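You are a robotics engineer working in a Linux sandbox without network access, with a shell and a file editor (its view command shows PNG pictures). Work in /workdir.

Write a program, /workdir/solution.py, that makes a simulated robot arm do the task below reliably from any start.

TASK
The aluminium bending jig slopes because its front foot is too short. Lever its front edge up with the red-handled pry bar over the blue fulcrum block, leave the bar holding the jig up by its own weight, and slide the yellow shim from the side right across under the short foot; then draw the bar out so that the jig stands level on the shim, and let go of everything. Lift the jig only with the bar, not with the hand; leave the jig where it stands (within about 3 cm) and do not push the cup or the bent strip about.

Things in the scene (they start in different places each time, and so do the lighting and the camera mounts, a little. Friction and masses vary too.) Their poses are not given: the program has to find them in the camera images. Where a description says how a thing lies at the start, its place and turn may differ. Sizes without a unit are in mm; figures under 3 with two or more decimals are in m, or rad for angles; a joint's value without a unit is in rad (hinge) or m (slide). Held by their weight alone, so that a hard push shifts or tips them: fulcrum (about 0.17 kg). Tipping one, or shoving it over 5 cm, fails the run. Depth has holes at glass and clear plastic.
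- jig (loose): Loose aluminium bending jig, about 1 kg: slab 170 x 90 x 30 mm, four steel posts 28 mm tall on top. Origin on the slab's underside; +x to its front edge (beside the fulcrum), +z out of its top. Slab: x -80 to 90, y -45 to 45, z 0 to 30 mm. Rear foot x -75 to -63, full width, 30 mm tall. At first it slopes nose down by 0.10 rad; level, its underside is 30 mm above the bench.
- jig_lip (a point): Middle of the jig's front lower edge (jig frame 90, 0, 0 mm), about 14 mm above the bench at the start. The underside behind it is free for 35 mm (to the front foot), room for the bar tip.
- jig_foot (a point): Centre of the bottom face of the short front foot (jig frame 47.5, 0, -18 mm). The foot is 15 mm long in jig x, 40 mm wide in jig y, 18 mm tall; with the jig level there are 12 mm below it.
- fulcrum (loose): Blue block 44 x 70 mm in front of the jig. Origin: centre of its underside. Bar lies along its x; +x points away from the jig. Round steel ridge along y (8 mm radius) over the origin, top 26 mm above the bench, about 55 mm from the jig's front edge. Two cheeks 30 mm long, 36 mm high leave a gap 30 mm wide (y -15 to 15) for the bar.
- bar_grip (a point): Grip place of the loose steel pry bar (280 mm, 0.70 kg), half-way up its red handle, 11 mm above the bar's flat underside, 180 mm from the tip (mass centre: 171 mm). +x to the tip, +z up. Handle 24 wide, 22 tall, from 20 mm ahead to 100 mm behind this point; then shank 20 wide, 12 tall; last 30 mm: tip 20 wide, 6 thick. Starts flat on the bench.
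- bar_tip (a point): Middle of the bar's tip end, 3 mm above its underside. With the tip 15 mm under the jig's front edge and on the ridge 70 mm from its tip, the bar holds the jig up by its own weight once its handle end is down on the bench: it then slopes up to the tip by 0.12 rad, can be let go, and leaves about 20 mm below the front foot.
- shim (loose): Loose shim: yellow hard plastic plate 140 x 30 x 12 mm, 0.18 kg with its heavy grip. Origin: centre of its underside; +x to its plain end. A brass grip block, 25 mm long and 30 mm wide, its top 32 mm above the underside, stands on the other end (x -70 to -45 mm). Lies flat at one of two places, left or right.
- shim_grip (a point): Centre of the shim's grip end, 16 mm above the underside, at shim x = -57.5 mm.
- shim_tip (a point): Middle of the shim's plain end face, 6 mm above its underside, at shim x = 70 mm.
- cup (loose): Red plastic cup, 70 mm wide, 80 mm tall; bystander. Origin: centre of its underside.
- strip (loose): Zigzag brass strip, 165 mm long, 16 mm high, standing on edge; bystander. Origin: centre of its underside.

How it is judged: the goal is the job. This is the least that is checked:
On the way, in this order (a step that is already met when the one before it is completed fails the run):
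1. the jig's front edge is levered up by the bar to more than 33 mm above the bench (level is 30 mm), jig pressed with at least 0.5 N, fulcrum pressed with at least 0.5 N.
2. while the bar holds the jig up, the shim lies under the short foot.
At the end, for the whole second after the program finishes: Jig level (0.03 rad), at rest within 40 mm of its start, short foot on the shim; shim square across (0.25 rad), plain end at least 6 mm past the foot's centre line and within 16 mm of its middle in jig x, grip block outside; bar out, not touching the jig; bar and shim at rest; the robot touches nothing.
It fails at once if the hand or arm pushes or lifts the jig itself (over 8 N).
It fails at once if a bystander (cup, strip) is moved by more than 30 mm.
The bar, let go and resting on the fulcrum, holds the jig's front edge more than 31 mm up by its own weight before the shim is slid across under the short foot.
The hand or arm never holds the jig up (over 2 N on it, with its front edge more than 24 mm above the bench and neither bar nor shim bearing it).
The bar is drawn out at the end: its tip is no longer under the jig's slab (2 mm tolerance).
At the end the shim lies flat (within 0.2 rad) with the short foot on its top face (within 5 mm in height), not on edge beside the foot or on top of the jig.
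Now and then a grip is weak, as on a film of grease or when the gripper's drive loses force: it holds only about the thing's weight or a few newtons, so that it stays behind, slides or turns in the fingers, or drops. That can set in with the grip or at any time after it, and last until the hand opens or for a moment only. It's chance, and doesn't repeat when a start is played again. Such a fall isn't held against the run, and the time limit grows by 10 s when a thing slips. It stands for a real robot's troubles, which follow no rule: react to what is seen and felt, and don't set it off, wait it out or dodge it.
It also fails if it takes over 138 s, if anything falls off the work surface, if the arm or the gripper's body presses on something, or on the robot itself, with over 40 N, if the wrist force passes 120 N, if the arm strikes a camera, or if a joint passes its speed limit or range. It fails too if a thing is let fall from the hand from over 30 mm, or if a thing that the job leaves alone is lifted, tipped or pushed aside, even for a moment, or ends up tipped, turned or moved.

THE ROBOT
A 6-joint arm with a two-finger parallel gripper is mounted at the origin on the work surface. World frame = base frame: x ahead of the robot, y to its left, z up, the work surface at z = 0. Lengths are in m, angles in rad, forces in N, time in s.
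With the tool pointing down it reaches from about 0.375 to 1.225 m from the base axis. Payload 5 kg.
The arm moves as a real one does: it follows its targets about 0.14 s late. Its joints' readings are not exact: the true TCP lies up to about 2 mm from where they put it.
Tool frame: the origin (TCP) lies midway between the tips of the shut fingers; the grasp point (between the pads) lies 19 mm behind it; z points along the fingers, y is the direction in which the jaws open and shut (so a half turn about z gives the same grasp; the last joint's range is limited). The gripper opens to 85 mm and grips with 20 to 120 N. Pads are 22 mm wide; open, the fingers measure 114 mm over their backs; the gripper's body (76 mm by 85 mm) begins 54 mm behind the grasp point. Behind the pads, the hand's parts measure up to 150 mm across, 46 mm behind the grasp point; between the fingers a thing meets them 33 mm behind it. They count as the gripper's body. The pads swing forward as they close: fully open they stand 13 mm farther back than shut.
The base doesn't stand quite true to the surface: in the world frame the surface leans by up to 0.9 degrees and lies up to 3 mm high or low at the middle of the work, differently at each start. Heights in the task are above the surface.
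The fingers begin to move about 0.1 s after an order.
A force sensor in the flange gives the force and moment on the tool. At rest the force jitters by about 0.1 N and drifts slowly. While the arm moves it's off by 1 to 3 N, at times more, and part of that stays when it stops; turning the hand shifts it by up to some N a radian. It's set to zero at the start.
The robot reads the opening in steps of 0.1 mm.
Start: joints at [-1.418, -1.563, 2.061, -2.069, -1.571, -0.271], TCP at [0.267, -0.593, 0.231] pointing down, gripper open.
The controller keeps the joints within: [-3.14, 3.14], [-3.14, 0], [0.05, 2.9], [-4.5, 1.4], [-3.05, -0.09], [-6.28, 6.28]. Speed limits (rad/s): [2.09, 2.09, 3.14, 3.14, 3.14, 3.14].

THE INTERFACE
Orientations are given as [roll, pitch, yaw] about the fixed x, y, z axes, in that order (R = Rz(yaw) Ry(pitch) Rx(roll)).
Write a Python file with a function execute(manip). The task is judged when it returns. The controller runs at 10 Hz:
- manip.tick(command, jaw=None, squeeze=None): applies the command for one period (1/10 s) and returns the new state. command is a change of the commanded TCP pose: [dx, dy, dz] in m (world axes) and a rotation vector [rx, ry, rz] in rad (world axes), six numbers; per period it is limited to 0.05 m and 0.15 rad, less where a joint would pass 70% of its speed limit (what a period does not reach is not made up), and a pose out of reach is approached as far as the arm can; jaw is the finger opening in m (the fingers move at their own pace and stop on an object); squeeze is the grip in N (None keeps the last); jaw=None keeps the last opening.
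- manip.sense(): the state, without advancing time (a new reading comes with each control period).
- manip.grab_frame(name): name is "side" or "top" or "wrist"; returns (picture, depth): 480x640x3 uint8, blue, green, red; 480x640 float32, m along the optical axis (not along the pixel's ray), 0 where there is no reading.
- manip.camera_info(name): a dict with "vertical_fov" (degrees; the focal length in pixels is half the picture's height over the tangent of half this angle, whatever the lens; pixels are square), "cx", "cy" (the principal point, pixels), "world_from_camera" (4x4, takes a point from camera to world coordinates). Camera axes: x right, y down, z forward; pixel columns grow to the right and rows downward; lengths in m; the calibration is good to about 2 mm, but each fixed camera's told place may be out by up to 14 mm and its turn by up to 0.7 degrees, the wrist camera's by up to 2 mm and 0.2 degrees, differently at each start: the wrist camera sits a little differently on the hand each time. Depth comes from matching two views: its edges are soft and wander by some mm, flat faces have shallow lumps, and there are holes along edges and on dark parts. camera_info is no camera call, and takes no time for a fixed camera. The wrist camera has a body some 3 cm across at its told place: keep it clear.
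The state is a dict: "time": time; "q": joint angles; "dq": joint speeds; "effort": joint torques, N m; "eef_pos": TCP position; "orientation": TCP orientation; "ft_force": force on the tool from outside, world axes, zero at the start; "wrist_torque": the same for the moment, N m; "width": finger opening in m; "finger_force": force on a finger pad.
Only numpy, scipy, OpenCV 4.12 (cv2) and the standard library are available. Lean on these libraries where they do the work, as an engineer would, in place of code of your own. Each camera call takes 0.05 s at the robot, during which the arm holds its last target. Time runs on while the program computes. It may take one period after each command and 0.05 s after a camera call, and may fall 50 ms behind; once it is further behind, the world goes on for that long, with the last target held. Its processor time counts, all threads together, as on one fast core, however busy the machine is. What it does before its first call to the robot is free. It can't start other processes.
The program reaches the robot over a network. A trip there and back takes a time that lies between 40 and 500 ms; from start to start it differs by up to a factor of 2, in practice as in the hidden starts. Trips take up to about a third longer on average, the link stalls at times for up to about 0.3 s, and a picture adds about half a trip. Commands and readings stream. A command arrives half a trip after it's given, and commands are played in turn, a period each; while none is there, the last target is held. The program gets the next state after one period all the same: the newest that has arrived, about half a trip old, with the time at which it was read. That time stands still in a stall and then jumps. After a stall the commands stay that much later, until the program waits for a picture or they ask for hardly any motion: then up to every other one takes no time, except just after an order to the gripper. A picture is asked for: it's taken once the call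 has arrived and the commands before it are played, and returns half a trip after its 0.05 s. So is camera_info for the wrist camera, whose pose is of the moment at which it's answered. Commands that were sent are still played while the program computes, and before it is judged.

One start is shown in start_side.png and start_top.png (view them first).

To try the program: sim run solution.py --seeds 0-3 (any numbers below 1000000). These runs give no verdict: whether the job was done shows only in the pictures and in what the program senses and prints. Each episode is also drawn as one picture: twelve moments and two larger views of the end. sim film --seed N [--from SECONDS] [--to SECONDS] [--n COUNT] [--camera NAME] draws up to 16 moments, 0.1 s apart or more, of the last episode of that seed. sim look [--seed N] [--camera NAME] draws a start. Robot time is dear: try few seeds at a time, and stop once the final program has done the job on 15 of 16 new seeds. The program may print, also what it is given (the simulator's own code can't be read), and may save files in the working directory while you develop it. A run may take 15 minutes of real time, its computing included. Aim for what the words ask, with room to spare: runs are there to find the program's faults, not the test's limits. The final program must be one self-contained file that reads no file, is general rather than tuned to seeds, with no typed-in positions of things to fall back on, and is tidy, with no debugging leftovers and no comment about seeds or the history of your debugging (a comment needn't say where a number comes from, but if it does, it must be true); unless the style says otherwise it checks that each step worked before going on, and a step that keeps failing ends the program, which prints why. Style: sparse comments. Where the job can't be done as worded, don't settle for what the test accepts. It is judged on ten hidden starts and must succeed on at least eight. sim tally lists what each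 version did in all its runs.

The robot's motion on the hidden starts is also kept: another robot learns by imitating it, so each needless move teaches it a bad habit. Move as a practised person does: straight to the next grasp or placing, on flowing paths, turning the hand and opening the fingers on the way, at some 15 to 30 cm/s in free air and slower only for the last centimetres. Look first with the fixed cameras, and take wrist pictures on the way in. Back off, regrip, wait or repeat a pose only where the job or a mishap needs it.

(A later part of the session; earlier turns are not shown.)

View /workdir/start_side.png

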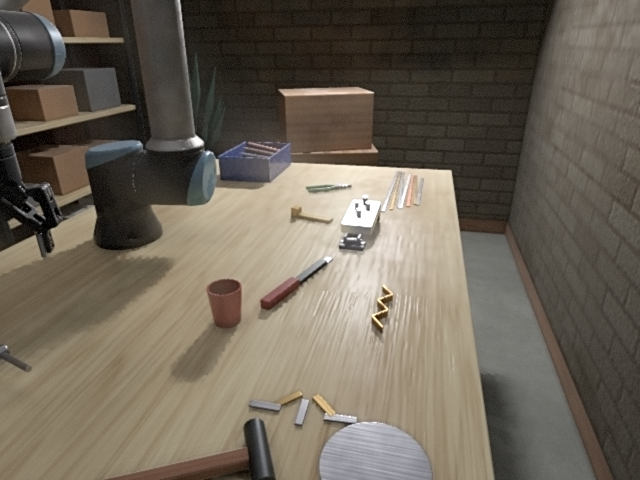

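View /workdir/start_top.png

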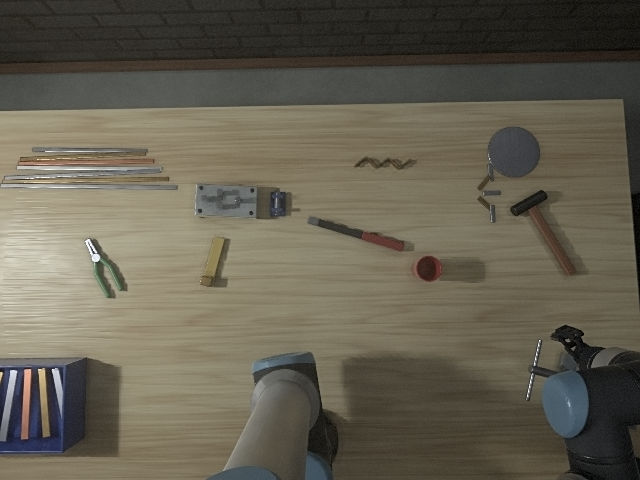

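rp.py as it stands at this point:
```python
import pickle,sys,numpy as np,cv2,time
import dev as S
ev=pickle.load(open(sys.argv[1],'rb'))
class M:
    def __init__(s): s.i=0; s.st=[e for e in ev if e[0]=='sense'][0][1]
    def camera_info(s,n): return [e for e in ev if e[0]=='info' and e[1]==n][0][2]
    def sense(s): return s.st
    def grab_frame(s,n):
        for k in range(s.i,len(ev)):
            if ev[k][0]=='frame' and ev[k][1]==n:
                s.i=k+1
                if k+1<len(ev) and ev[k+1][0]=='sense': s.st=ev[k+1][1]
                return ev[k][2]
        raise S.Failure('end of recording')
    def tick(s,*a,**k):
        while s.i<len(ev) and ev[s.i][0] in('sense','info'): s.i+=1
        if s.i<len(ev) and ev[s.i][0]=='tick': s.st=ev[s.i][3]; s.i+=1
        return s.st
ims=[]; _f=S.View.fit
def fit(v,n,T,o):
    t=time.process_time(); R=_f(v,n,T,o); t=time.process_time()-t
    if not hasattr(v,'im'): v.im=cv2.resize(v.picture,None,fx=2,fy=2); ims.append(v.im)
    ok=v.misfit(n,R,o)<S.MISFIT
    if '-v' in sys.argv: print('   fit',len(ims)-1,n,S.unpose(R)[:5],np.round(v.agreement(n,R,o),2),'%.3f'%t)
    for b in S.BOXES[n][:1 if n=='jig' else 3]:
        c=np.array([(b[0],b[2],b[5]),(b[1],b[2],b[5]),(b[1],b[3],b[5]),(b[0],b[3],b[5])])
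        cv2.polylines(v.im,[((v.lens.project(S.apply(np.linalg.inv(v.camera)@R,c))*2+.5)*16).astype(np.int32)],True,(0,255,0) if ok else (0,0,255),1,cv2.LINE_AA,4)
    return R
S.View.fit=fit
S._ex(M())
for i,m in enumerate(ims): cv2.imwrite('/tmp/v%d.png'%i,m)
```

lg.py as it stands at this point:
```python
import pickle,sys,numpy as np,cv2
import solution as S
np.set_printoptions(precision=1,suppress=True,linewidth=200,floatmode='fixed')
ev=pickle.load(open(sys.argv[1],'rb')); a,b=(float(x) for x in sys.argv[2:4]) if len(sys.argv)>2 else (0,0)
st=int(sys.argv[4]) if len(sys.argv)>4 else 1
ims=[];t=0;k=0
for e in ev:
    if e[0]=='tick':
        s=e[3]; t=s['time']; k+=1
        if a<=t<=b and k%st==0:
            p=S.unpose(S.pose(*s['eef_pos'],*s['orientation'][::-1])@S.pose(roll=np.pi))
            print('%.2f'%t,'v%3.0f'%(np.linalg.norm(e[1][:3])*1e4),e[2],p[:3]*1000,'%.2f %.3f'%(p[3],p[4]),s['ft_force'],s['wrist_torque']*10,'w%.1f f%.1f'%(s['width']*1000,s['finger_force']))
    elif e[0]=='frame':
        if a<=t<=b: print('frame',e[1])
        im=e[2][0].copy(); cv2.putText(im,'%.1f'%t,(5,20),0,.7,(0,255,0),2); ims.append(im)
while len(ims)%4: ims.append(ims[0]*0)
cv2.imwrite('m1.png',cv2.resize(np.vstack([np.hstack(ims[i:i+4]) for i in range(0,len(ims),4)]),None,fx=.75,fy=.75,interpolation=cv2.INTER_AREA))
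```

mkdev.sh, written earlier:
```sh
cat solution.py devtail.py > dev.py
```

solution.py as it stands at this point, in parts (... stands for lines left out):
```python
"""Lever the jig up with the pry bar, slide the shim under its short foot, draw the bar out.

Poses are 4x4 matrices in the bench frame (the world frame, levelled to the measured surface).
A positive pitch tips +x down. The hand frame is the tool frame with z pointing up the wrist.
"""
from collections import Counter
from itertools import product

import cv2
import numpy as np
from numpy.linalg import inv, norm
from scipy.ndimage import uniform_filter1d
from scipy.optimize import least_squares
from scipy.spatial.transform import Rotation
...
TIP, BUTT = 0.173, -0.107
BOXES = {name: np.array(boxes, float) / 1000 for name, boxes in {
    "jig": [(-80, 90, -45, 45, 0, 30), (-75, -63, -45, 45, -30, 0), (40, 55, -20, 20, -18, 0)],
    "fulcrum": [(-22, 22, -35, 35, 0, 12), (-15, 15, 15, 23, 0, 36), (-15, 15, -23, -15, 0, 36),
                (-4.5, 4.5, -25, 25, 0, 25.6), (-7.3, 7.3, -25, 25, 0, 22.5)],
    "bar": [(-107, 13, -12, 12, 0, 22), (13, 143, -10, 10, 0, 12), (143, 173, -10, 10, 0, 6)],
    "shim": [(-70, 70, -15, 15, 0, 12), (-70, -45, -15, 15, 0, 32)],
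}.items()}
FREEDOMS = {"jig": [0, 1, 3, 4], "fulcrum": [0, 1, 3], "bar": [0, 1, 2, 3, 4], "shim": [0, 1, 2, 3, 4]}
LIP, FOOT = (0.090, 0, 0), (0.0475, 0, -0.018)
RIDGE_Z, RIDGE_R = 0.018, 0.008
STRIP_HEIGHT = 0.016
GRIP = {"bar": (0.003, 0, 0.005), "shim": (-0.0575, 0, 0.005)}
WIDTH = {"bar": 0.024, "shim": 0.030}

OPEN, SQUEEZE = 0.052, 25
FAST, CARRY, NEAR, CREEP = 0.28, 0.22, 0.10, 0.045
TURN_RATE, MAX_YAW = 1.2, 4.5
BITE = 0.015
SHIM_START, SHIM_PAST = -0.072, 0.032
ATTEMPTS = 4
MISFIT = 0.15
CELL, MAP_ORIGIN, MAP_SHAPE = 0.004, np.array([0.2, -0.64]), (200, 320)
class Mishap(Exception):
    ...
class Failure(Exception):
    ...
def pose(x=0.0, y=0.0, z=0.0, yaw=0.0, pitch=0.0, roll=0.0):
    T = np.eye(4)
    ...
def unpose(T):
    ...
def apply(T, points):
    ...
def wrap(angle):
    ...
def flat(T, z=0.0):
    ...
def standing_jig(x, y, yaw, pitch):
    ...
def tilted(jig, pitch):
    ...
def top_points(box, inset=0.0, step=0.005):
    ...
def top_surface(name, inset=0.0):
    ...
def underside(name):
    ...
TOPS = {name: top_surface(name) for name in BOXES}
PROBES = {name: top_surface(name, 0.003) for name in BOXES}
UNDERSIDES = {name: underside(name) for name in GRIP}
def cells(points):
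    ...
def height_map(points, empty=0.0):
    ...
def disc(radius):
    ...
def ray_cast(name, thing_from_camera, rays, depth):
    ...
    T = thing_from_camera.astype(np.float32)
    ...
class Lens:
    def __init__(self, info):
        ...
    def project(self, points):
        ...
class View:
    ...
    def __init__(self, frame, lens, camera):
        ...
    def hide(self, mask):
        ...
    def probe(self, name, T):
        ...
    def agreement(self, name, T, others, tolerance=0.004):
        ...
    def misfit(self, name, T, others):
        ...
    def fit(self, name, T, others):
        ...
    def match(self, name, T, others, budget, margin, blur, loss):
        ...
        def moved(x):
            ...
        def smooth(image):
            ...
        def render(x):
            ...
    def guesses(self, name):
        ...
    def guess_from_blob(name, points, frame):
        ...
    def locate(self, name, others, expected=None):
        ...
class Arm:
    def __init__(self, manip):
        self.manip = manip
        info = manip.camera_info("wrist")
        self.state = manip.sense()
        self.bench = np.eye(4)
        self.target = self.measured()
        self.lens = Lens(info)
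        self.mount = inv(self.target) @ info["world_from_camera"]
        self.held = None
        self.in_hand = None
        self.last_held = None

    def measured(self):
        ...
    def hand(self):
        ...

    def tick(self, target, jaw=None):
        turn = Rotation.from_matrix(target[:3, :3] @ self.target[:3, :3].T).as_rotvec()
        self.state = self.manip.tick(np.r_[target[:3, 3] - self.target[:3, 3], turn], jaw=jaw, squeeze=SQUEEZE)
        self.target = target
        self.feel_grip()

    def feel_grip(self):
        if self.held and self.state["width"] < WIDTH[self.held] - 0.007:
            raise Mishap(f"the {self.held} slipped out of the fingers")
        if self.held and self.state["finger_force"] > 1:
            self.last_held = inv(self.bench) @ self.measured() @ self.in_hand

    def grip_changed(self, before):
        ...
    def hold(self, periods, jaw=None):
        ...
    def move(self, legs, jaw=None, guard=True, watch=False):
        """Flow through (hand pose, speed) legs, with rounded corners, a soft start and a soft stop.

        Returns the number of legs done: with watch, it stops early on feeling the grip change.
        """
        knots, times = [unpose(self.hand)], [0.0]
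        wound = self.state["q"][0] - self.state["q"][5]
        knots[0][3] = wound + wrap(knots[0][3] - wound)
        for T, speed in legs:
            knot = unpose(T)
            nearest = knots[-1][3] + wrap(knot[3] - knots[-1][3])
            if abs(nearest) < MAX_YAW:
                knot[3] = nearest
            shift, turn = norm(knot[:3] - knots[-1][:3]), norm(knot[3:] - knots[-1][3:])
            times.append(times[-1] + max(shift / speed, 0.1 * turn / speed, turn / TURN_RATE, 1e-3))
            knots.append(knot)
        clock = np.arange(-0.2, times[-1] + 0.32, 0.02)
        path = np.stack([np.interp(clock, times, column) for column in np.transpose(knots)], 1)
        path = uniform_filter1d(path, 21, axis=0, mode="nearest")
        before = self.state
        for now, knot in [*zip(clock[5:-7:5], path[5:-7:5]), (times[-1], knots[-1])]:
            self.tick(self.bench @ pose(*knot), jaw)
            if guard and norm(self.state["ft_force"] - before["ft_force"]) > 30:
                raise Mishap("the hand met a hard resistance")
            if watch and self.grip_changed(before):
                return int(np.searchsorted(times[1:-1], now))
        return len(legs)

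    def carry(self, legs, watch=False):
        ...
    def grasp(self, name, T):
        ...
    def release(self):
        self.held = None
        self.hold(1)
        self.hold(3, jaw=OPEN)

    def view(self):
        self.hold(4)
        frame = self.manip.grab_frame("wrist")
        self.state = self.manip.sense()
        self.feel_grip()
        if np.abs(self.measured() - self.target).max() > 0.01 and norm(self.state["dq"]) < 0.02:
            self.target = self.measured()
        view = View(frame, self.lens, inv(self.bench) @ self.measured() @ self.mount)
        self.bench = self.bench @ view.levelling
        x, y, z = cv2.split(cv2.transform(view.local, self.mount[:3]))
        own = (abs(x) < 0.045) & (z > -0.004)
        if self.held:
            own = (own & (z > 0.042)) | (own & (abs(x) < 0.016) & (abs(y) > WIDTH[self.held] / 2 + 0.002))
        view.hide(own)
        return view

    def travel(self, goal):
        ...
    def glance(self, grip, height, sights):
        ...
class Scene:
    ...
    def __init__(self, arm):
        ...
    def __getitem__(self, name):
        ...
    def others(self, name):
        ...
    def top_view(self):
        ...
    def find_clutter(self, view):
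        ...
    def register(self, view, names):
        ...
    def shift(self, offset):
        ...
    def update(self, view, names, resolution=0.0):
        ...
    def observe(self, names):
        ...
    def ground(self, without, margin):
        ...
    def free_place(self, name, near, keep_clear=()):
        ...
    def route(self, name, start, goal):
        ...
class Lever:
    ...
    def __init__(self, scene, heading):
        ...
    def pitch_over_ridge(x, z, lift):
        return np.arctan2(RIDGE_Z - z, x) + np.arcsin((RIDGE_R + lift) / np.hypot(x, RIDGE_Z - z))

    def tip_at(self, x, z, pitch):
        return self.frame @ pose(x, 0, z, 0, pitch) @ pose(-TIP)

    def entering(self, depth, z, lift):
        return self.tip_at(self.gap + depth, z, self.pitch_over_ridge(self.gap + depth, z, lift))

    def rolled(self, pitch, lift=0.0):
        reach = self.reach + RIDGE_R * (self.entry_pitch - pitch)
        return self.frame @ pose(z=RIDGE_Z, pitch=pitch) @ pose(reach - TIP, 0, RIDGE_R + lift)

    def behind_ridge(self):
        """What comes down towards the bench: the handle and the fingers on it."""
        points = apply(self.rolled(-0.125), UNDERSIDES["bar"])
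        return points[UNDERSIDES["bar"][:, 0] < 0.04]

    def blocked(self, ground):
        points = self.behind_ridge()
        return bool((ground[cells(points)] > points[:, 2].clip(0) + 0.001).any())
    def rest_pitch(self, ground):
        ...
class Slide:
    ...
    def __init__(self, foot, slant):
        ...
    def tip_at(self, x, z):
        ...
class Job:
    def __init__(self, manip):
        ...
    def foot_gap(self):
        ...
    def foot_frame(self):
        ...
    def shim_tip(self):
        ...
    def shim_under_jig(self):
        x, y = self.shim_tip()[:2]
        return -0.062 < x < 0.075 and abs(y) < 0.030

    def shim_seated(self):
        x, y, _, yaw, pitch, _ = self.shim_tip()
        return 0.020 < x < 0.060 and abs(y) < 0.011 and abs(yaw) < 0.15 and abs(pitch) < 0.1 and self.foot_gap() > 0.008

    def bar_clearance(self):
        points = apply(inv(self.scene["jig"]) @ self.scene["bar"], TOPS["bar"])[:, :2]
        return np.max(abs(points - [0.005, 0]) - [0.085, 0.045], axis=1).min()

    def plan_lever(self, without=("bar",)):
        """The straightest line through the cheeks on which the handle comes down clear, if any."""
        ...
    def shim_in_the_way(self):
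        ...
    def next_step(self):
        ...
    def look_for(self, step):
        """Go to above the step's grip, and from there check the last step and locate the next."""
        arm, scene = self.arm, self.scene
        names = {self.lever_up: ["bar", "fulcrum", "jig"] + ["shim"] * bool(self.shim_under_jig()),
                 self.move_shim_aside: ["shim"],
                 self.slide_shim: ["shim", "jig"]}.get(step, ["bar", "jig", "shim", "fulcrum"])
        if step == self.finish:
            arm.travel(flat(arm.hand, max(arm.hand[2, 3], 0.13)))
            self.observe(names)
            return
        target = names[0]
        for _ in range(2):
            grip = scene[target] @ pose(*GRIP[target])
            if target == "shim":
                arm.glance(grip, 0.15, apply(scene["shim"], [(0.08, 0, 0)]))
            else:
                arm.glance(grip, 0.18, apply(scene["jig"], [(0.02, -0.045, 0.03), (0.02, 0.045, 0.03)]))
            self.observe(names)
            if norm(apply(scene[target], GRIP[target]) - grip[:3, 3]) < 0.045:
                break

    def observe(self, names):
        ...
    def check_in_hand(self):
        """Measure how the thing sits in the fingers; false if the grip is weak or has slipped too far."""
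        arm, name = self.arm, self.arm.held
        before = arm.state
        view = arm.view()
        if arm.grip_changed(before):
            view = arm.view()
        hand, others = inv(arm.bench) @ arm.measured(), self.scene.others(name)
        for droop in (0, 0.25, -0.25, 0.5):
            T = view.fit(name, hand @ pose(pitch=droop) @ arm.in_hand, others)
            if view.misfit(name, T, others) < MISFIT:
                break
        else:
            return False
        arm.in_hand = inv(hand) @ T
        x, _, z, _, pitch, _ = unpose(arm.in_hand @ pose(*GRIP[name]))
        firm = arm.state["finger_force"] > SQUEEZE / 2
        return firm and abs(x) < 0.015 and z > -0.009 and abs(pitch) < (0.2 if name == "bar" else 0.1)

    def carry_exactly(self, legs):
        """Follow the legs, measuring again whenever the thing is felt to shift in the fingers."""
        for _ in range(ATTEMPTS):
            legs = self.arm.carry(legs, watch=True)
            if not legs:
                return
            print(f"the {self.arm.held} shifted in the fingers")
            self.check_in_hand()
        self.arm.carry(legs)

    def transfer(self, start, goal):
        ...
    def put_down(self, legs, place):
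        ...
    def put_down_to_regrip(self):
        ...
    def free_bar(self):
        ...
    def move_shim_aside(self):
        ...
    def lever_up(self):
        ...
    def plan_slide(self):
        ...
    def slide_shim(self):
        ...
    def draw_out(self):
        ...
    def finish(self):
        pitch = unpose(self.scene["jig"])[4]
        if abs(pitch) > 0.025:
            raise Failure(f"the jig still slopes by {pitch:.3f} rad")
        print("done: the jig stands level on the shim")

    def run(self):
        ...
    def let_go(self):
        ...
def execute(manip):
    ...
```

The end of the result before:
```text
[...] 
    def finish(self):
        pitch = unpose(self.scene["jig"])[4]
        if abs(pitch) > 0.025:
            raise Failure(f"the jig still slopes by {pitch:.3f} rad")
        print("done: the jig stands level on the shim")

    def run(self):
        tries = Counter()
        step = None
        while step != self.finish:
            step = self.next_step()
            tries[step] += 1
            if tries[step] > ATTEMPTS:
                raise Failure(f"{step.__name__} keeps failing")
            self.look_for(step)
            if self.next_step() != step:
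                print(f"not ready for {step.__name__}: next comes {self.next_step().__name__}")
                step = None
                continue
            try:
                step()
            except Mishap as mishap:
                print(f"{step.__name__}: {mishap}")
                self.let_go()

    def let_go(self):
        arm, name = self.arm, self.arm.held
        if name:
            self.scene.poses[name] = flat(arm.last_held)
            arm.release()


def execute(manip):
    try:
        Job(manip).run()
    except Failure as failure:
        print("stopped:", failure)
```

```bash
cd /workdir; export OMP_NUM_THREADS=1 OPENBLAS_NUM_THREADS=1
python3 - <<'E'
exec(open('ed.py').read())
between("        arm.in_hand = inv(hand) @ T\n","    def carry_exactly",'''        x, _, z, _, pitch, _ = unpose(inv(hand) @ T @ pose(*GRIP[name]))
        along, down, turn = SLIP_LIMITS[name]
        # Making up for a long slide would take the hand itself against the jig.
        arm.in_hand = inv(hand) @ T @ pose(np.clip(x, -along, along) - x)
        return arm.state["finger_force"] > SQUEEZE / 2 and abs(x) < along and -z < down and abs(pitch) < turn

''')
rep('''WIDTH = {"bar": 0.024, "shim": 0.030}
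''','''WIDTH = {"bar": 0.024, "shim": 0.030}
# How far a held thing may slide along, slide down and turn before it is gripped anew.
SLIP_LIMITS = {"bar": (0.015, 0.009, 0.2), "shim": (0.012, 0.015, 0.1)}
''')
rep("def rolled(self, pitch, lift=0.0):","def rolled(self, pitch):")
rep("RIDGE_R + lift)\n\n    def behind","RIDGE_R)\n\n    def behind")
between("        x, y, _, yaw, pitch, _ = self.shim_tip()\n        return 0.020","    def bar_clearance",'''        x, y, z, yaw, pitch, _ = self.shim_tip()
        placed = 0.020 < x < 0.060 and abs(y) < 0.011 and abs(yaw) < 0.15
        return placed and z < 0.012 and abs(pitch) < 0.1 and self.foot_gap() > 0.008

''')
between('''        names = {self.lever_up''','''        target = names[0]''','''        if step == self.finish:
            arm.travel(flat(arm.hand, max(arm.hand[2, 3], 0.13)))
            self.observe(["bar", "jig", "shim"])
            return
        names = {self.move_shim_aside: ["shim"],
                 self.lever_up: ["bar", "fulcrum", "jig"] + (["shim"] if self.shim_under_jig() else []),
                 self.slide_shim: ["shim", "jig"],
                 self.draw_out: ["bar", "jig", "shim", "fulcrum"]}[step]
''')
rep('''        print("done: the jig stands level on the shim")
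''','''        past, aside = 1000 * self.shim_tip()[:2]
        print(f"done: jig slope {pitch:.3f} rad, shim {past:.0f} mm past the foot's centre line and "
              f"{abs(aside):.0f} mm off its middle, bar {1000 * self.bar_clearance():.0f} mm clear")
''')
rep('''        if np.abs(self.measured() - self.target).max()''','''        # The controller does not make up for a command that it had to cut short.
        if np.abs(self.measured() - self.target).max()''')
rep('''        wound = self.state["q"][0]''','''        # Turn the short way, unless that would wind the last joint out of its range.
        wound = self.state["q"][0]''')
save()
E
cat > cl.py <<'E'
import pickle,glob,numpy as np,cv2,solution as S
o=[];seen=set()
for f in sorted(glob.glob('data/r_*.pkl')):
    ev=pickle.load(open(f,'rb')); fr=[e[2] for e in ev if e[0]=='frame'][0]; ci=[e[2] for e in ev if e[0]=='info' and e[1]=='top'][0]
    k=round(ci['cx'],4),round(ci['world_from_camera'][0,3],4)
    if k in seen: continue
    seen.add(k)
    class A: pass
    a=A(); a.manip=a; a.camera_info=lambda n:ci; a.grab_frame=lambda n:fr
    sc=S.Scene(a); v=sc.top_view(); im=cv2.resize(fr[0],None,fx=2,fy=2)
    for u in sc.top_lens.project(S.apply(np.linalg.inv(v.camera),sc.clutter)): 
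        x,y=(u*2+.5).astype(int)
        if 0<=x<1280 and 0<=y<960: im[y,x]=(0,255,0)
    o.append(im[280:600,470:850])
while len(o)%5:o.append(o[0]*0)
cv2.imwrite('m1.png',np.vstack([np.hstack(o[i:i+5]) for i in range(0,len(o),5)]))
E
python3 cl.py; sh mkdev.sh; for f in 27180 26179 23330; do python3 rp.py data/r_$f.pkl | grep -v '^t'; done; python3 -m pyflakes solution.py 2>&1 | head; awk 'length>120' solution.py
```

View /workdir/m1.png

```text
not ready for draw_out: next comes slide_shim
not ready for slide_shim: next comes lever_up
stopped: end of recording
slide slant 0.3 
done: jig slope 0.001 rad, shim 32 mm past the foot's centre line and 4 mm off its middle, bar 110 mm clear
slide_shim: the grip on the shim did not hold
stopped: end of recording
        self.relief = cv2.morphologyEx(cv2.medianBlur(self.depth, 3), cv2.MORPH_GRADIENT, np.ones((3, 3))).clip(0, 0.016)
```

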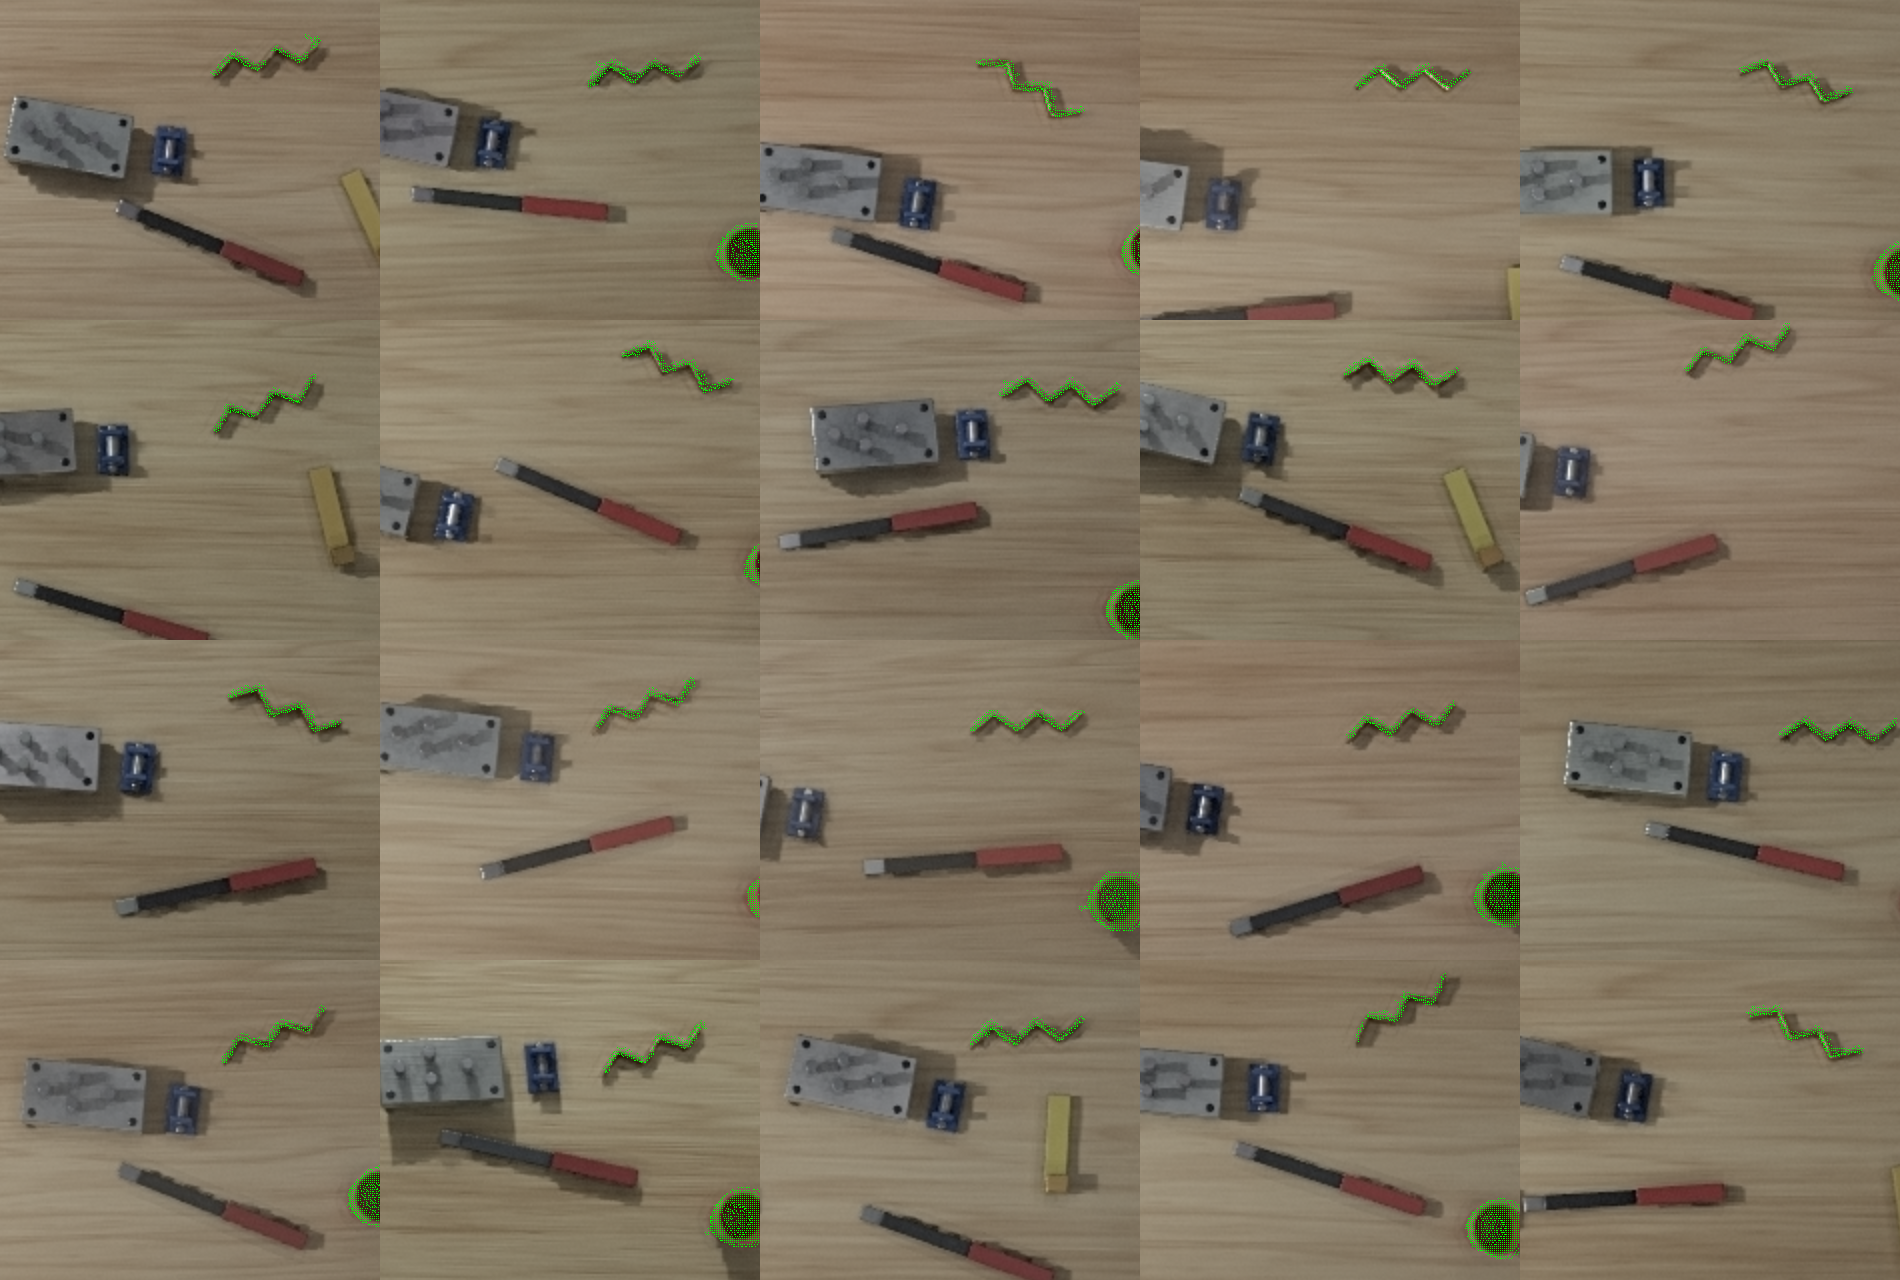

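```bash
cd /workdir; python3 - <<'E'
exec(open('ed.py').read())
rep('''        self.relief = cv2.morphologyEx(cv2.medianBlur(self.depth, 3), cv2.MORPH_GRADIENT, np.ones((3, 3))).clip(0, 0.016)
''','''        relief = cv2.morphologyEx(cv2.medianBlur(self.depth, 3), cv2.MORPH_GRADIENT, np.ones((3, 3)))
        self.relief = relief.clip(0, 0.016)
''')
save()
E
sim run solution.py --seeds 5000-5007 | cut -c1-190
```

```text
seed 5000: ran (51.06 s, 0.55 s of it while the program computed)
  peaks (forces smoothed over 0.04 s; joint_speed as a share of its limit): {'wrist_N': 8.84, 'joint_speed': 0.53}
  printed:
    slide_shim: the grip on the shim did not hold
    done: jig slope 0.004 rad, shim 31 mm past the foot's centre line and 1 mm off its middle, bar 110 mm clear
seed 5001: ran (44.32 s, 0.78 s of it while the program computed)
  peaks (forces smoothed over 0.04 s; joint_speed as a share of its limit): {'wrist_N': 7.51, 'joint_speed': 0.5}
  printed:
    draw_out: the bar slipped out of the fingers
    done: jig slope -0.002 rad, shim 32 mm past the foot's centre line and 2 mm off its middle, bar 99 mm clear
seed 5002: ran (44.36 s, 0.62 s of it while the program computed)
  peaks (forces smoothed over 0.04 s; joint_speed as a share of its limit): {'wrist_N': 7.52, 'joint_speed': 0.51}
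  printed:
    draw_out: the bar slipped out of the fingers
    done: jig slope -0.001 rad, shim 31 mm past the foot's centre line and 2 mm off its middle, bar 111 mm clear
seed 5003: ran (46.69 s, 0.53 s of it while the program computed)
  peaks (forces smoothed over 0.04 s; joint_speed as a share of its limit): {'wrist_N': 9.17, 'joint_speed': 0.51}
  printed:
    lever_up: the hand met a hard resistance
    done: jig slope 0.002 rad, shim 32 mm past the foot's centre line and 5 mm off its middle, bar 111 mm clear
seed 5004: ran (45.43 s, 0.57 s of it while the program computed)
  peaks (forces smoothed over 0.04 s; joint_speed as a share of its limit): {'wrist_N': 7.52, 'joint_speed': 0.48}
  printed:
    done: jig slope 0.003 rad, shim 32 mm past the foot's centre line and 3 mm off its middle, bar 111 mm clear
seed 5005: ran (43.84 s, 0.6 s of it while the program computed)
  peaks (forces smoothed over 0.04 s; joint_speed as a share of its limit): {'wrist_N': 7.52, 'joint_speed': 0.53}
  printed:
    lever_up: the bar slipped out of the fingers
    done: jig slope 0.000 rad, shim 30 mm past the foot's centre line and 4 mm off its middle, bar 111 mm clear
seed 5006: ran (45.44 s, 0.65 s of it while the program computed)
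  peaks (forces smoothed over 0.04 s; joint_speed as a share of its limit): {'wrist_N': 10.4, 'joint_speed': 0.53}
  printed:
    slide_shim: the grip on the shim did not hold
    done: jig slope 0.000 rad, shim 32 mm past the foot's centre line and 0 mm off its middle, bar 111 mm clear
seed 5007: ran (41.16 s, 0.76 s of it while the program computed)
  peaks (forces smoothed over 0.04 s; joint_speed as a share of its limit): {'wrist_N': 14.75, 'joint_speed': 0.47}
  printed:
    done: jig slope -0.002 rad, shim 28 mm past the foot's centre line and 5 mm off its middle, bar 110 mm clear
seed 5000 drawn, picture: /workdir/pics/film_36_5000.png
seed 5001 drawn, picture: /workdir/pics/film_36_5001.png
seed 5002 drawn, picture: /workdir/pics/film_36_5002.png
seed 5003 drawn, picture: /workdir/pics/film_36_5003.png
seed 5004 drawn, picture: /workdir/pics/film_36_5004.png
seed 5005 drawn, picture: /workdir/pics/film_36_5005.png
seed 5006 drawn, picture: /workdir/pics/film_36_5006.png
seed 5007 drawn, picture: /workdir/pics/film_36_5007.png
8 run
```

```bash
cd /workdir; sim tally | tail -3; sim film --seed 5003 --from 5 --to 16 --n 16 --camera side; sh mkdev.sh; sim run dev.py --seeds 5003 | cut -c1-170
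```

```text
version 9, dev.py: 8 runs, on seeds 11-18; peak wrist force 67 N, highest fall 0 mm, largest shift of a thing to be left alone 31 mm
version 10, dev.py: 3 runs, on seeds 13,145,152; peak wrist force 10 N, highest fall 0 mm, largest shift of a thing to be left alone 16 mm
version 11, solution.py as it stands: 8 runs, on seeds 5000-5007; peak wrist force 15 N, highest fall 0 mm, largest shift of a thing to be left alone 16 mm
picture: /workdir/pics/part_0_5003.png
seed 5003: ran (46.88 s, 0.58 s of it while the program computed)
  peaks (forces smoothed over 0.04 s; joint_speed as a share of its limit): {'wrist_N': 9.27, 'joint_speed': 0.51}
  printed:
    t5.6 jigpitch 0.101 {'jig': [0.636, 0.159, -1.664], 'fulcrum': [0.619, 0.014, 1.468], 'bar': [0.536, -0.077, 1.761], 'shim': [0.458, -0.404, -0.25]} 
    lever_up: the hand met a hard resistance
    t10.8 jigpitch 0.101 jigmoved [-0.1 -0.1  5.6] fulmoved [ 0.1 -0.  -7.4] tip [  83. -128.   -9.] 
    t15.3 inhand bar [-0.3  1.5 -0.8 -0.5 -1.1] True
    t22.2 jigpitch -0.072 jigmoved [-5.3 -0.1  5.6] shimtip [ 590.7  -57.8   -0.  1420.2    1.4] 
    t29.3 inhand shim [ 0.8 -0.1 -0.7  9.6 -1. ] True
    t35.2 jigpitch -0.074 jigmoved [-6.2 -0.5  5.1] fulmoved [  0.6   0.2 -10.6] tip [78.1 -3.4  0.4] shimtip [  52.5   32.1   -0.2 1552.6    1.6] 
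    t40.3 inhand bar [  0.1   1.5  -0.8  -0.2 -12.6] True
    t44.1 jigpitch 0.000 jigmoved [-3.9 -0.5  5.1] tip [201.4  -5.1 -23.8] shimtip [  50.3   32.1   -0.2 1552.6    1.6] 
    done: jig slope 0.000 rad, shim 32 mm past the foot's centre line and 3 mm off its middle, bar 111 mm clear
    /workdir/data/r_28697.pkl
seed 5003 drawn, picture: /workdir/pics/film_37_5003.png
1 run
```

```bash
cd /workdir; python3 lg.py data/r_28697.pkl 0 10.5 | awk 'NR%2==0 || (NR>48)' | cut -c1-120
```

View /workdir/pics/part_0_5003.png

```text
1.57 v 34 0.052 [ 267.3 -592.5  231.4] -1.15 -0.000 [ 0.1 -0.1  0.1] [ 0.0 -0.0 -0.0] w85.4 f0.0
1.76 v149 0.052 [ 267.3 -592.5  231.3] -1.15 -0.000 [ 0.1 -0.0 -0.1] [-0.0  0.0 -0.0] w85.4 f0.0
1.97 v241 0.052 [ 267.3 -592.5  231.3] -1.15 -0.000 [-0.1  0.1  0.1] [ 0.0 -0.1  0.0] w85.4 f0.0
2.17 v241 0.052 [ 267.8 -591.6  231.3] -1.14 -0.001 [-0.0 -1.1  0.2] [-0.7  0.2 -0.0] w81.9 f0.0
2.29 v241 0.052 [ 270.8 -585.9  230.7] -1.11 -0.005 [-0.6 -0.8  1.0] [-0.9  0.7  0.0] w65.1 f0.0
2.56 v241 0.052 [ 290.4 -549.5  227.2] -0.90 -0.029 [ 0.4 -0.5  1.4] [-0.0  0.5 -0.2] w52.1 f0.0
2.67 v241 0.052 [ 303.0 -525.9  224.9] -0.77 -0.045 [-1.0 -0.7  1.2] [ 0.9  0.8 -0.0] w52.1 f0.0
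2.84 v241 0.052 [ 321.6 -490.8  221.4] -0.57 -0.069 [-1.7  1.4  0.6] [ 1.1  1.4 -0.0] w52.1 f0.0
3.17 v241 0.052 [ 358.1 -422.0  214.5] -0.19 -0.115 [-1.8  1.8  2.4] [ 0.8  2.7 -0.3] w52.1 f0.0
3.27 v241 0.052 [ 369.4 -400.9  212.4] -0.07 -0.129 [-0.8  1.9  1.1] [ 0.6  3.0 -0.3] w52.1 f0.0
3.52 v241 0.052 [ 397.5 -348.0  207.1] 0.23 -0.165 [-3.4  3.7  0.7] [-0.3  3.8 -0.5] w52.1 f0.0
3.77 v241 0.052 [ 426.5 -293.4  201.7] 0.54 -0.201 [-4.1  2.9 -1.5] [-1.8  4.4 -0.6] w52.1 f0.0
3.98 v230 0.052 [ 449.0 -251.1  197.5] 0.78 -0.230 [-4.9  4.3  2.8] [-3.1  4.3 -0.8] w52.1 f0.0
4.14 v120 0.052 [ 467.7 -215.8  194.0] 0.97 -0.254 [-5.4  3.5  1.6] [-4.0  3.7 -1.0] w52.1 f0.0
4.32 v 10 0.052 [ 487.3 -178.8  190.4] 1.18 -0.279 [-4.7  1.4  0.1] [-5.1  3.2 -1.0] w52.1 f0.0
4.49 v  0 None [ 507.0 -141.9  186.8] 1.39 -0.304 [-6.0  0.7  1.1] [-6.0  1.9 -0.8] w52.1 f0.0
4.62 v  0 None [ 521.3 -114.8  184.1] 1.54 -0.322 [-5.5  1.0 -0.3] [-6.3  0.8 -1.2] w52.1 f0.0
5.83 v 40 0.052 [542.5 -73.9 180.0] 1.77 -0.350 [-5.7  0.4  1.2] [-7.1 -0.5 -1.0] w52.1 f0.0
6.03 v173 0.052 [542.5 -73.9 180.0] 1.77 -0.350 [-5.9  0.5  1.2] [-7.0 -0.4 -1.0] w52.1 f0.0
6.19 v271 0.052 [542.5 -73.9 180.0] 1.77 -0.350 [-5.7  0.4  1.1] [-7.1 -0.5 -1.0] w52.1 f0.0
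6.39 v208 0.052 [542.6 -74.0 179.1] 1.77 -0.347 [-6.3  0.5  1.8] [-7.1 -0.6 -1.1] w52.1 f0.0
6.59 v127 0.052 [542.0 -74.4 164.4] 1.77 -0.304 [-6.5  0.6  2.3] [-6.5 -0.6 -1.2] w52.1 f0.0
6.79 v 57 0.052 [540.0 -74.7 124.7] 1.77 -0.192 [-5.4  1.0  1.4] [-4.2 -0.2 -1.3] w52.1 f0.0
7.04 v  7 0.052 [536.3 -73.9  76.4] 1.76 -0.069 [-6.5  2.1  0.1] [-1.1  0.7 -1.4] w52.1 f0.0
7.06 v  0 0.0 [536.4 -74.0  75.7] 1.76 -0.067 [-6.5  1.7 -0.1] [-1.2  0.4 -1.5] w52.1 f0.0
7.13 v  0 0.0 [536.7 -74.3  71.6] 1.76 -0.056 [-5.9 -0.8  3.3] [-1.8  0.2 -1.3] w52.1 f0.0
7.23 v  0 0.0 [536.7 -74.7  58.0] 1.76 -0.031 [-6.4  1.3  0.9] [-0.6  0.4 -1.3] w52.1 f0.0
7.43 v  0 0.0 [535.4 -74.4  28.1] 1.76 -0.005 [-7.2  0.8  1.4] [-0.0  0.5 -1.4] w52.1 f0.0
7.53 v  0 0.0 [535.2 -74.4  17.7] 1.76 -0.002 [-6.1  1.3  0.5] [-0.2  0.5 -1.4] w52.1 f0.0
7.55 v 17 None [535.2 -74.4  16.3] 1.76 -0.002 [-6.3  1.2 -0.2] [-0.0  0.5 -1.5] w52.1 f0.0
7.64 v 46 None [535.1 -74.4  10.3] 1.76 -0.002 [-7.3  0.9  0.5] [-0.2  0.6 -1.5] w52.1 f0.0
7.74 v 74 None [535.1 -74.5   6.4] 1.76 -0.001 [-6.9  0.4  0.8] [-0.2  0.5 -1.4] w52.1 f0.0
7.94 v103 None [535.2 -74.5   4.4] 1.76 -0.001 [-6.1  0.6  1.2] [-0.2  0.4 -1.3] w38.8 f0.0
8.05 v110 None [535.4 -74.6   4.5] 1.76 -0.001 [-16.5   4.4  28.6] [10.3 32.3 -1.1] w23.4 f27.4
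8.15 v  0 None [535.5 -74.6   4.6] 1.76 -0.001 [-6.7  1.2  7.0] [ 1.8  2.5 -1.1] w23.4 f25.4
8.25 v  0 0.052 [535.5 -74.6   4.6] 1.76 -0.001 [-6.6  1.4  7.1] [ 1.9  2.6 -1.2] w23.4 f25.4
8.28 v  0 0.052 [535.5 -74.6   4.6] 1.76 -0.001 [-6.1  1.1  6.2] [ 1.5  1.4 -1.1] w23.4 f25.3
8.28 v  0 0.052 [535.5 -74.6   4.6] 1.76 -0.001 [-6.1  1.1  6.2] [ 1.5  1.4 -1.1] w23.4 f25.3
8.36 v 21 0.052 [535.2 -74.5   4.7] 1.76 -0.001 [-5.8  0.5 -6.1] [-0.4  0.5 -1.3] w23.4 f24.8
8.46 v 57 0.052 [534.7 -74.2   6.2] 1.76 -0.002 [-5.6  0.4 -6.0] [ 0.0  0.6 -1.3] w23.4 f24.9
8.72 v 96 0.052 [534.9 -74.4  23.8] 1.76 -0.002 [-6.0  0.7 -7.1] [ 0.6  0.7 -1.4] w23.4 f24.9
8.77 v157 0.052 [535.1 -74.8  27.9] 1.76 -0.002 [-5.6  1.3 -6.9] [ 0.9  0.7 -1.3] w23.4 f24.9
8.81 v210 0.052 [535.5 -75.3  31.9] 1.76 -0.001 [-5.5 -0.2 -4.7] [-0.1  0.2 -1.2] w23.4 f24.9
8.91 v241 0.052 [536.3 -76.3  37.4] 1.76 -0.000 [-6.3  0.0  1.5] [-0.4  0.3 -1.3] w31.8 f0.0
9.01 v247 0.052 [536.4 -76.5  38.8] 1.76 -0.000 [-6.8  0.3  0.7] [-0.1  0.4 -1.4] w46.6 f0.0
9.18 v190 0.052 [536.3 -76.5  39.3] 1.76 -0.000 [-6.4  0.5  0.6] [-0.2  0.5 -1.4] w52.1 f0.0
9.36 v123 0.052 [536.2 -76.4  44.2] 1.76 -0.001 [-5.9  0.9 -0.5] [ 0.0  0.4 -1.3] w52.1 f0.0
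9.46 v 57 0.052 [536.3 -76.4  51.5] 1.76 -0.003 [-5.4  0.6 -1.0] [ 0.3  0.5 -1.3] w52.1 f0.0
9.51 v  4 0.052 [536.3 -76.4  57.0] 1.76 -0.008 [-6.6  1.1 -0.5] [ 0.2  0.5 -1.3] w52.1 f0.0
9.61 v  0 None [536.4 -76.2  71.8] 1.76 -0.030 [-8.2  1.7 -0.8] [-0.2  0.5 -1.5] w52.1 f0.0
9.71 v  0 None [536.6 -76.0  91.5] 1.76 -0.073 [-6.8  2.3 -0.2] [-1.1  0.3 -1.4] w52.1 f0.0
9.84 v  0 None [536.9 -75.6 122.2] 1.76 -0.161 [-6.1 -0.7 -0.2] [-3.1 -0.0 -1.2] w52.1 f0.0
9.94 v  0 None [537.0 -75.3 144.4] 1.76 -0.232 [-6.0  0.2  1.2] [-4.9 -0.2 -1.2] w52.1 f0.0
frame wrist
```

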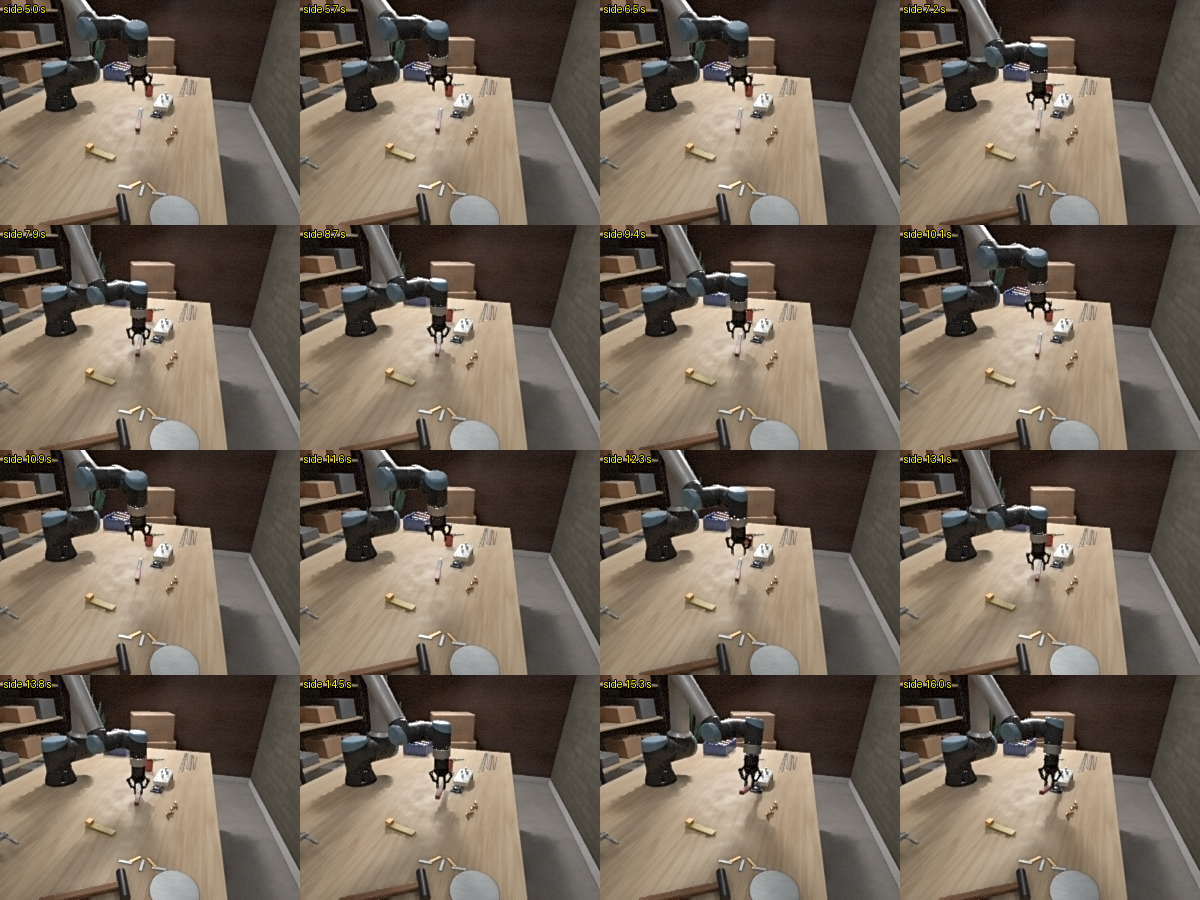

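```bash
cd /workdir; sim tally | tail -2; python3 - <<'E'
exec(open('ed.py').read())
rep("from collections import Counter\n","from collections import Counter, deque\n")
rep('''        self.held = None
        self.in_hand = None
''','''        self.forces = deque([self.state["ft_force"]], maxlen=5)
        self.held = None
        self.in_hand = None
''')
rep('''        self.state = self.manip.tick(np.r_[target[:3, 3] - self.target[:3, 3], turn], jaw=jaw, squeeze=SQUEEZE)
        self.target = target
''','''        state = self.manip.tick(np.r_[target[:3, 3] - self.target[:3, 3], turn], jaw=jaw, squeeze=SQUEEZE)
        if state["time"] > self.state["time"] + 0.03:
            self.forces.append(state["ft_force"])
        self.state, self.target = state, target
''')
rep('''    def feel_grip(self):''','''    def force(self):
        """The wrist force without brief spikes, such as the one of the fingers closing."""
        return np.median(self.forces, axis=0)

    def feel_grip(self):''')
rep('''        before = self.state
        for now''','''        before, calm = self.state, self.force()
        for now''')
rep('''            if guard and norm(self.state["ft_force"] - before["ft_force"]) > 30:
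''','''            if guard and min(norm(self.force() - calm), norm(self.state["ft_force"] - calm)) > 30:
                self.move([(inv(self.bench) @ self.measured() @ pose(z=0.002), NEAR)], guard=False)
''')
save()
E
sh mkdev.sh; sim run dev.py --seeds 5003,5000,5006 | grep -v drawn | cut -c1-170
```

```text
version 11, solution.py as it stands: 8 runs, on seeds 5000-5007; peak wrist force 15 N, highest fall 0 mm, largest shift of a thing to be left alone 16 mm
version 12, dev.py: 1 runs, on seeds 5003; peak wrist force 9 N, highest fall 16 mm, largest shift of a thing to be left alone 16 mm
seed 5003: ran (42.51 s, 0.34 s of it while the program computed)
  peaks (forces smoothed over 0.04 s; joint_speed as a share of its limit): {'wrist_N': 9.32, 'joint_speed': 0.51}
  printed:
    t5.6 jigpitch 0.101 {'jig': [0.636, 0.159, -1.663], 'fulcrum': [0.619, 0.014, 1.467], 'bar': [0.536, -0.077, 1.763], 'shim': [0.458, -0.404, -0.25]} 
    t11.3 inhand bar [ 0.6  0.1 -7.2 13.4 -6.4] True
    t18.2 jigpitch -0.070 jigmoved [-5.1 -0.  -0. ] shimtip [ 591.1  -55.2   -0.1 1418.8    2.4] 
    t25.0 inhand shim [ 0.9  0.4 -0.7 -1.  -1.2] True
    t30.9 jigpitch -0.074 jigmoved [-6.3 -0.4  6.9] fulmoved [ 0.8 -0.  -9. ] tip [78.8 -3.   0.3] shimtip [  54.6   31.9   -0.1 1535.7    0.7] 
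    t36.1 inhand bar [ 0.3  0.2 -0.7 10.2 -0.4] True
    t39.8 jigpitch 0.003 jigmoved [-4.  -0.4  6.9] tip [201.1  -4.2 -22.9] shimtip [  52.3   31.9   -0.1 1535.7    0.7] 
    done: jig slope 0.003 rad, shim 32 mm past the foot's centre line and 5 mm off its middle, bar 111 mm clear
    /workdir/data/r_31656.pkl
seed 5000: ran (41.21 s, 0.43 s of it while the program computed)
  peaks (forces smoothed over 0.04 s; joint_speed as a share of its limit): {'wrist_N': 8.39, 'joint_speed': 0.53}
  printed:
    t5.2 jigpitch 0.101 {'jig': [0.663, 0.227, -1.81], 'fulcrum': [0.634, 0.082, 1.376], 'bar': [0.501, -0.111, 1.363], 'shim': [0.497, -0.406, -0.04]} 
    t10.0 inhand bar [-1.4  0.  -1.  13.6 -1.5] True
    t16.6 jigpitch -0.072 jigmoved [-5.2  0.   0. ] shimtip [ 643.5   57.8    0.  1772.8   -0.8] 
    slide slant 0.3 
    t23.9 inhand shim [ 0.1  0.9 -0.2 -7.2  0.5] True
    t29.9 jigpitch -0.080 jigmoved [-5.6 -0.1  1.9] fulmoved [ -0.6  -0.  -12.9] tip [77.5  3.3  0.2] shimtip [  51.    30.9    1.1 1550.7  -10.5] 
    t35.0 inhand bar [-0.5  0.2 -0.5  7.6  0.2] True
    t38.6 jigpitch 0.006 jigmoved [-3.  -0.1  1.9] tip [200.5   9.9 -22.2] shimtip [  48.4   30.9    1.1 1550.7  -10.5] 
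    done: jig slope 0.006 rad, shim 31 mm past the foot's centre line and 1 mm off its middle, bar 110 mm clear
    /workdir/data/r_29659.pkl
seed 5006: ran (37.18 s, 0.57 s of it while the program computed)
  peaks (forces smoothed over 0.04 s; joint_speed as a share of its limit): {'wrist_N': 8.52, 'joint_speed': 0.53}
  printed:
    t4.1 jigpitch 0.101 {'jig': [0.717, 0.042, -1.63], 'fulcrum': [0.706, -0.103, 1.51], 'bar': [0.44, -0.146, 0.916], 'shim': [0.408, 0.224, -0.474]} 
    t9.2 inhand bar [-0.8  1.1 -0.1  3.4 -0.3] True
    t16.2 jigpitch -0.079 jigmoved [-5.4  0.  -0. ] shimtip [-128.8 -256.     0.1 1162.4    0.1] 
    t21.3 inhand shim [ -2.9   0.5 -12.5   9.9   1. ] True
    t26.8 jigpitch -0.078 jigmoved [-5.1 -0.3  4.4] fulmoved [-0.6 -0.4  1.9] tip [76.8  0.3  0.2] shimtip [  49.8   31.9   -0.5 1564.7    4.5] 
    t31.6 inhand bar [-0.4  0.1 -0.3  9.8 -0.3] True
    t35.2 jigpitch -0.001 jigmoved [-2.8 -0.2  4.4] tip [202.4 -28.4 -24.2] shimtip [  47.5   31.9   -0.5 1564.7    4.5] 
    done: jig slope -0.001 rad, shim 32 mm past the foot's centre line and 0 mm off its middle, bar 112 mm clear
    /workdir/data/r_30658.pkl
3 run
```

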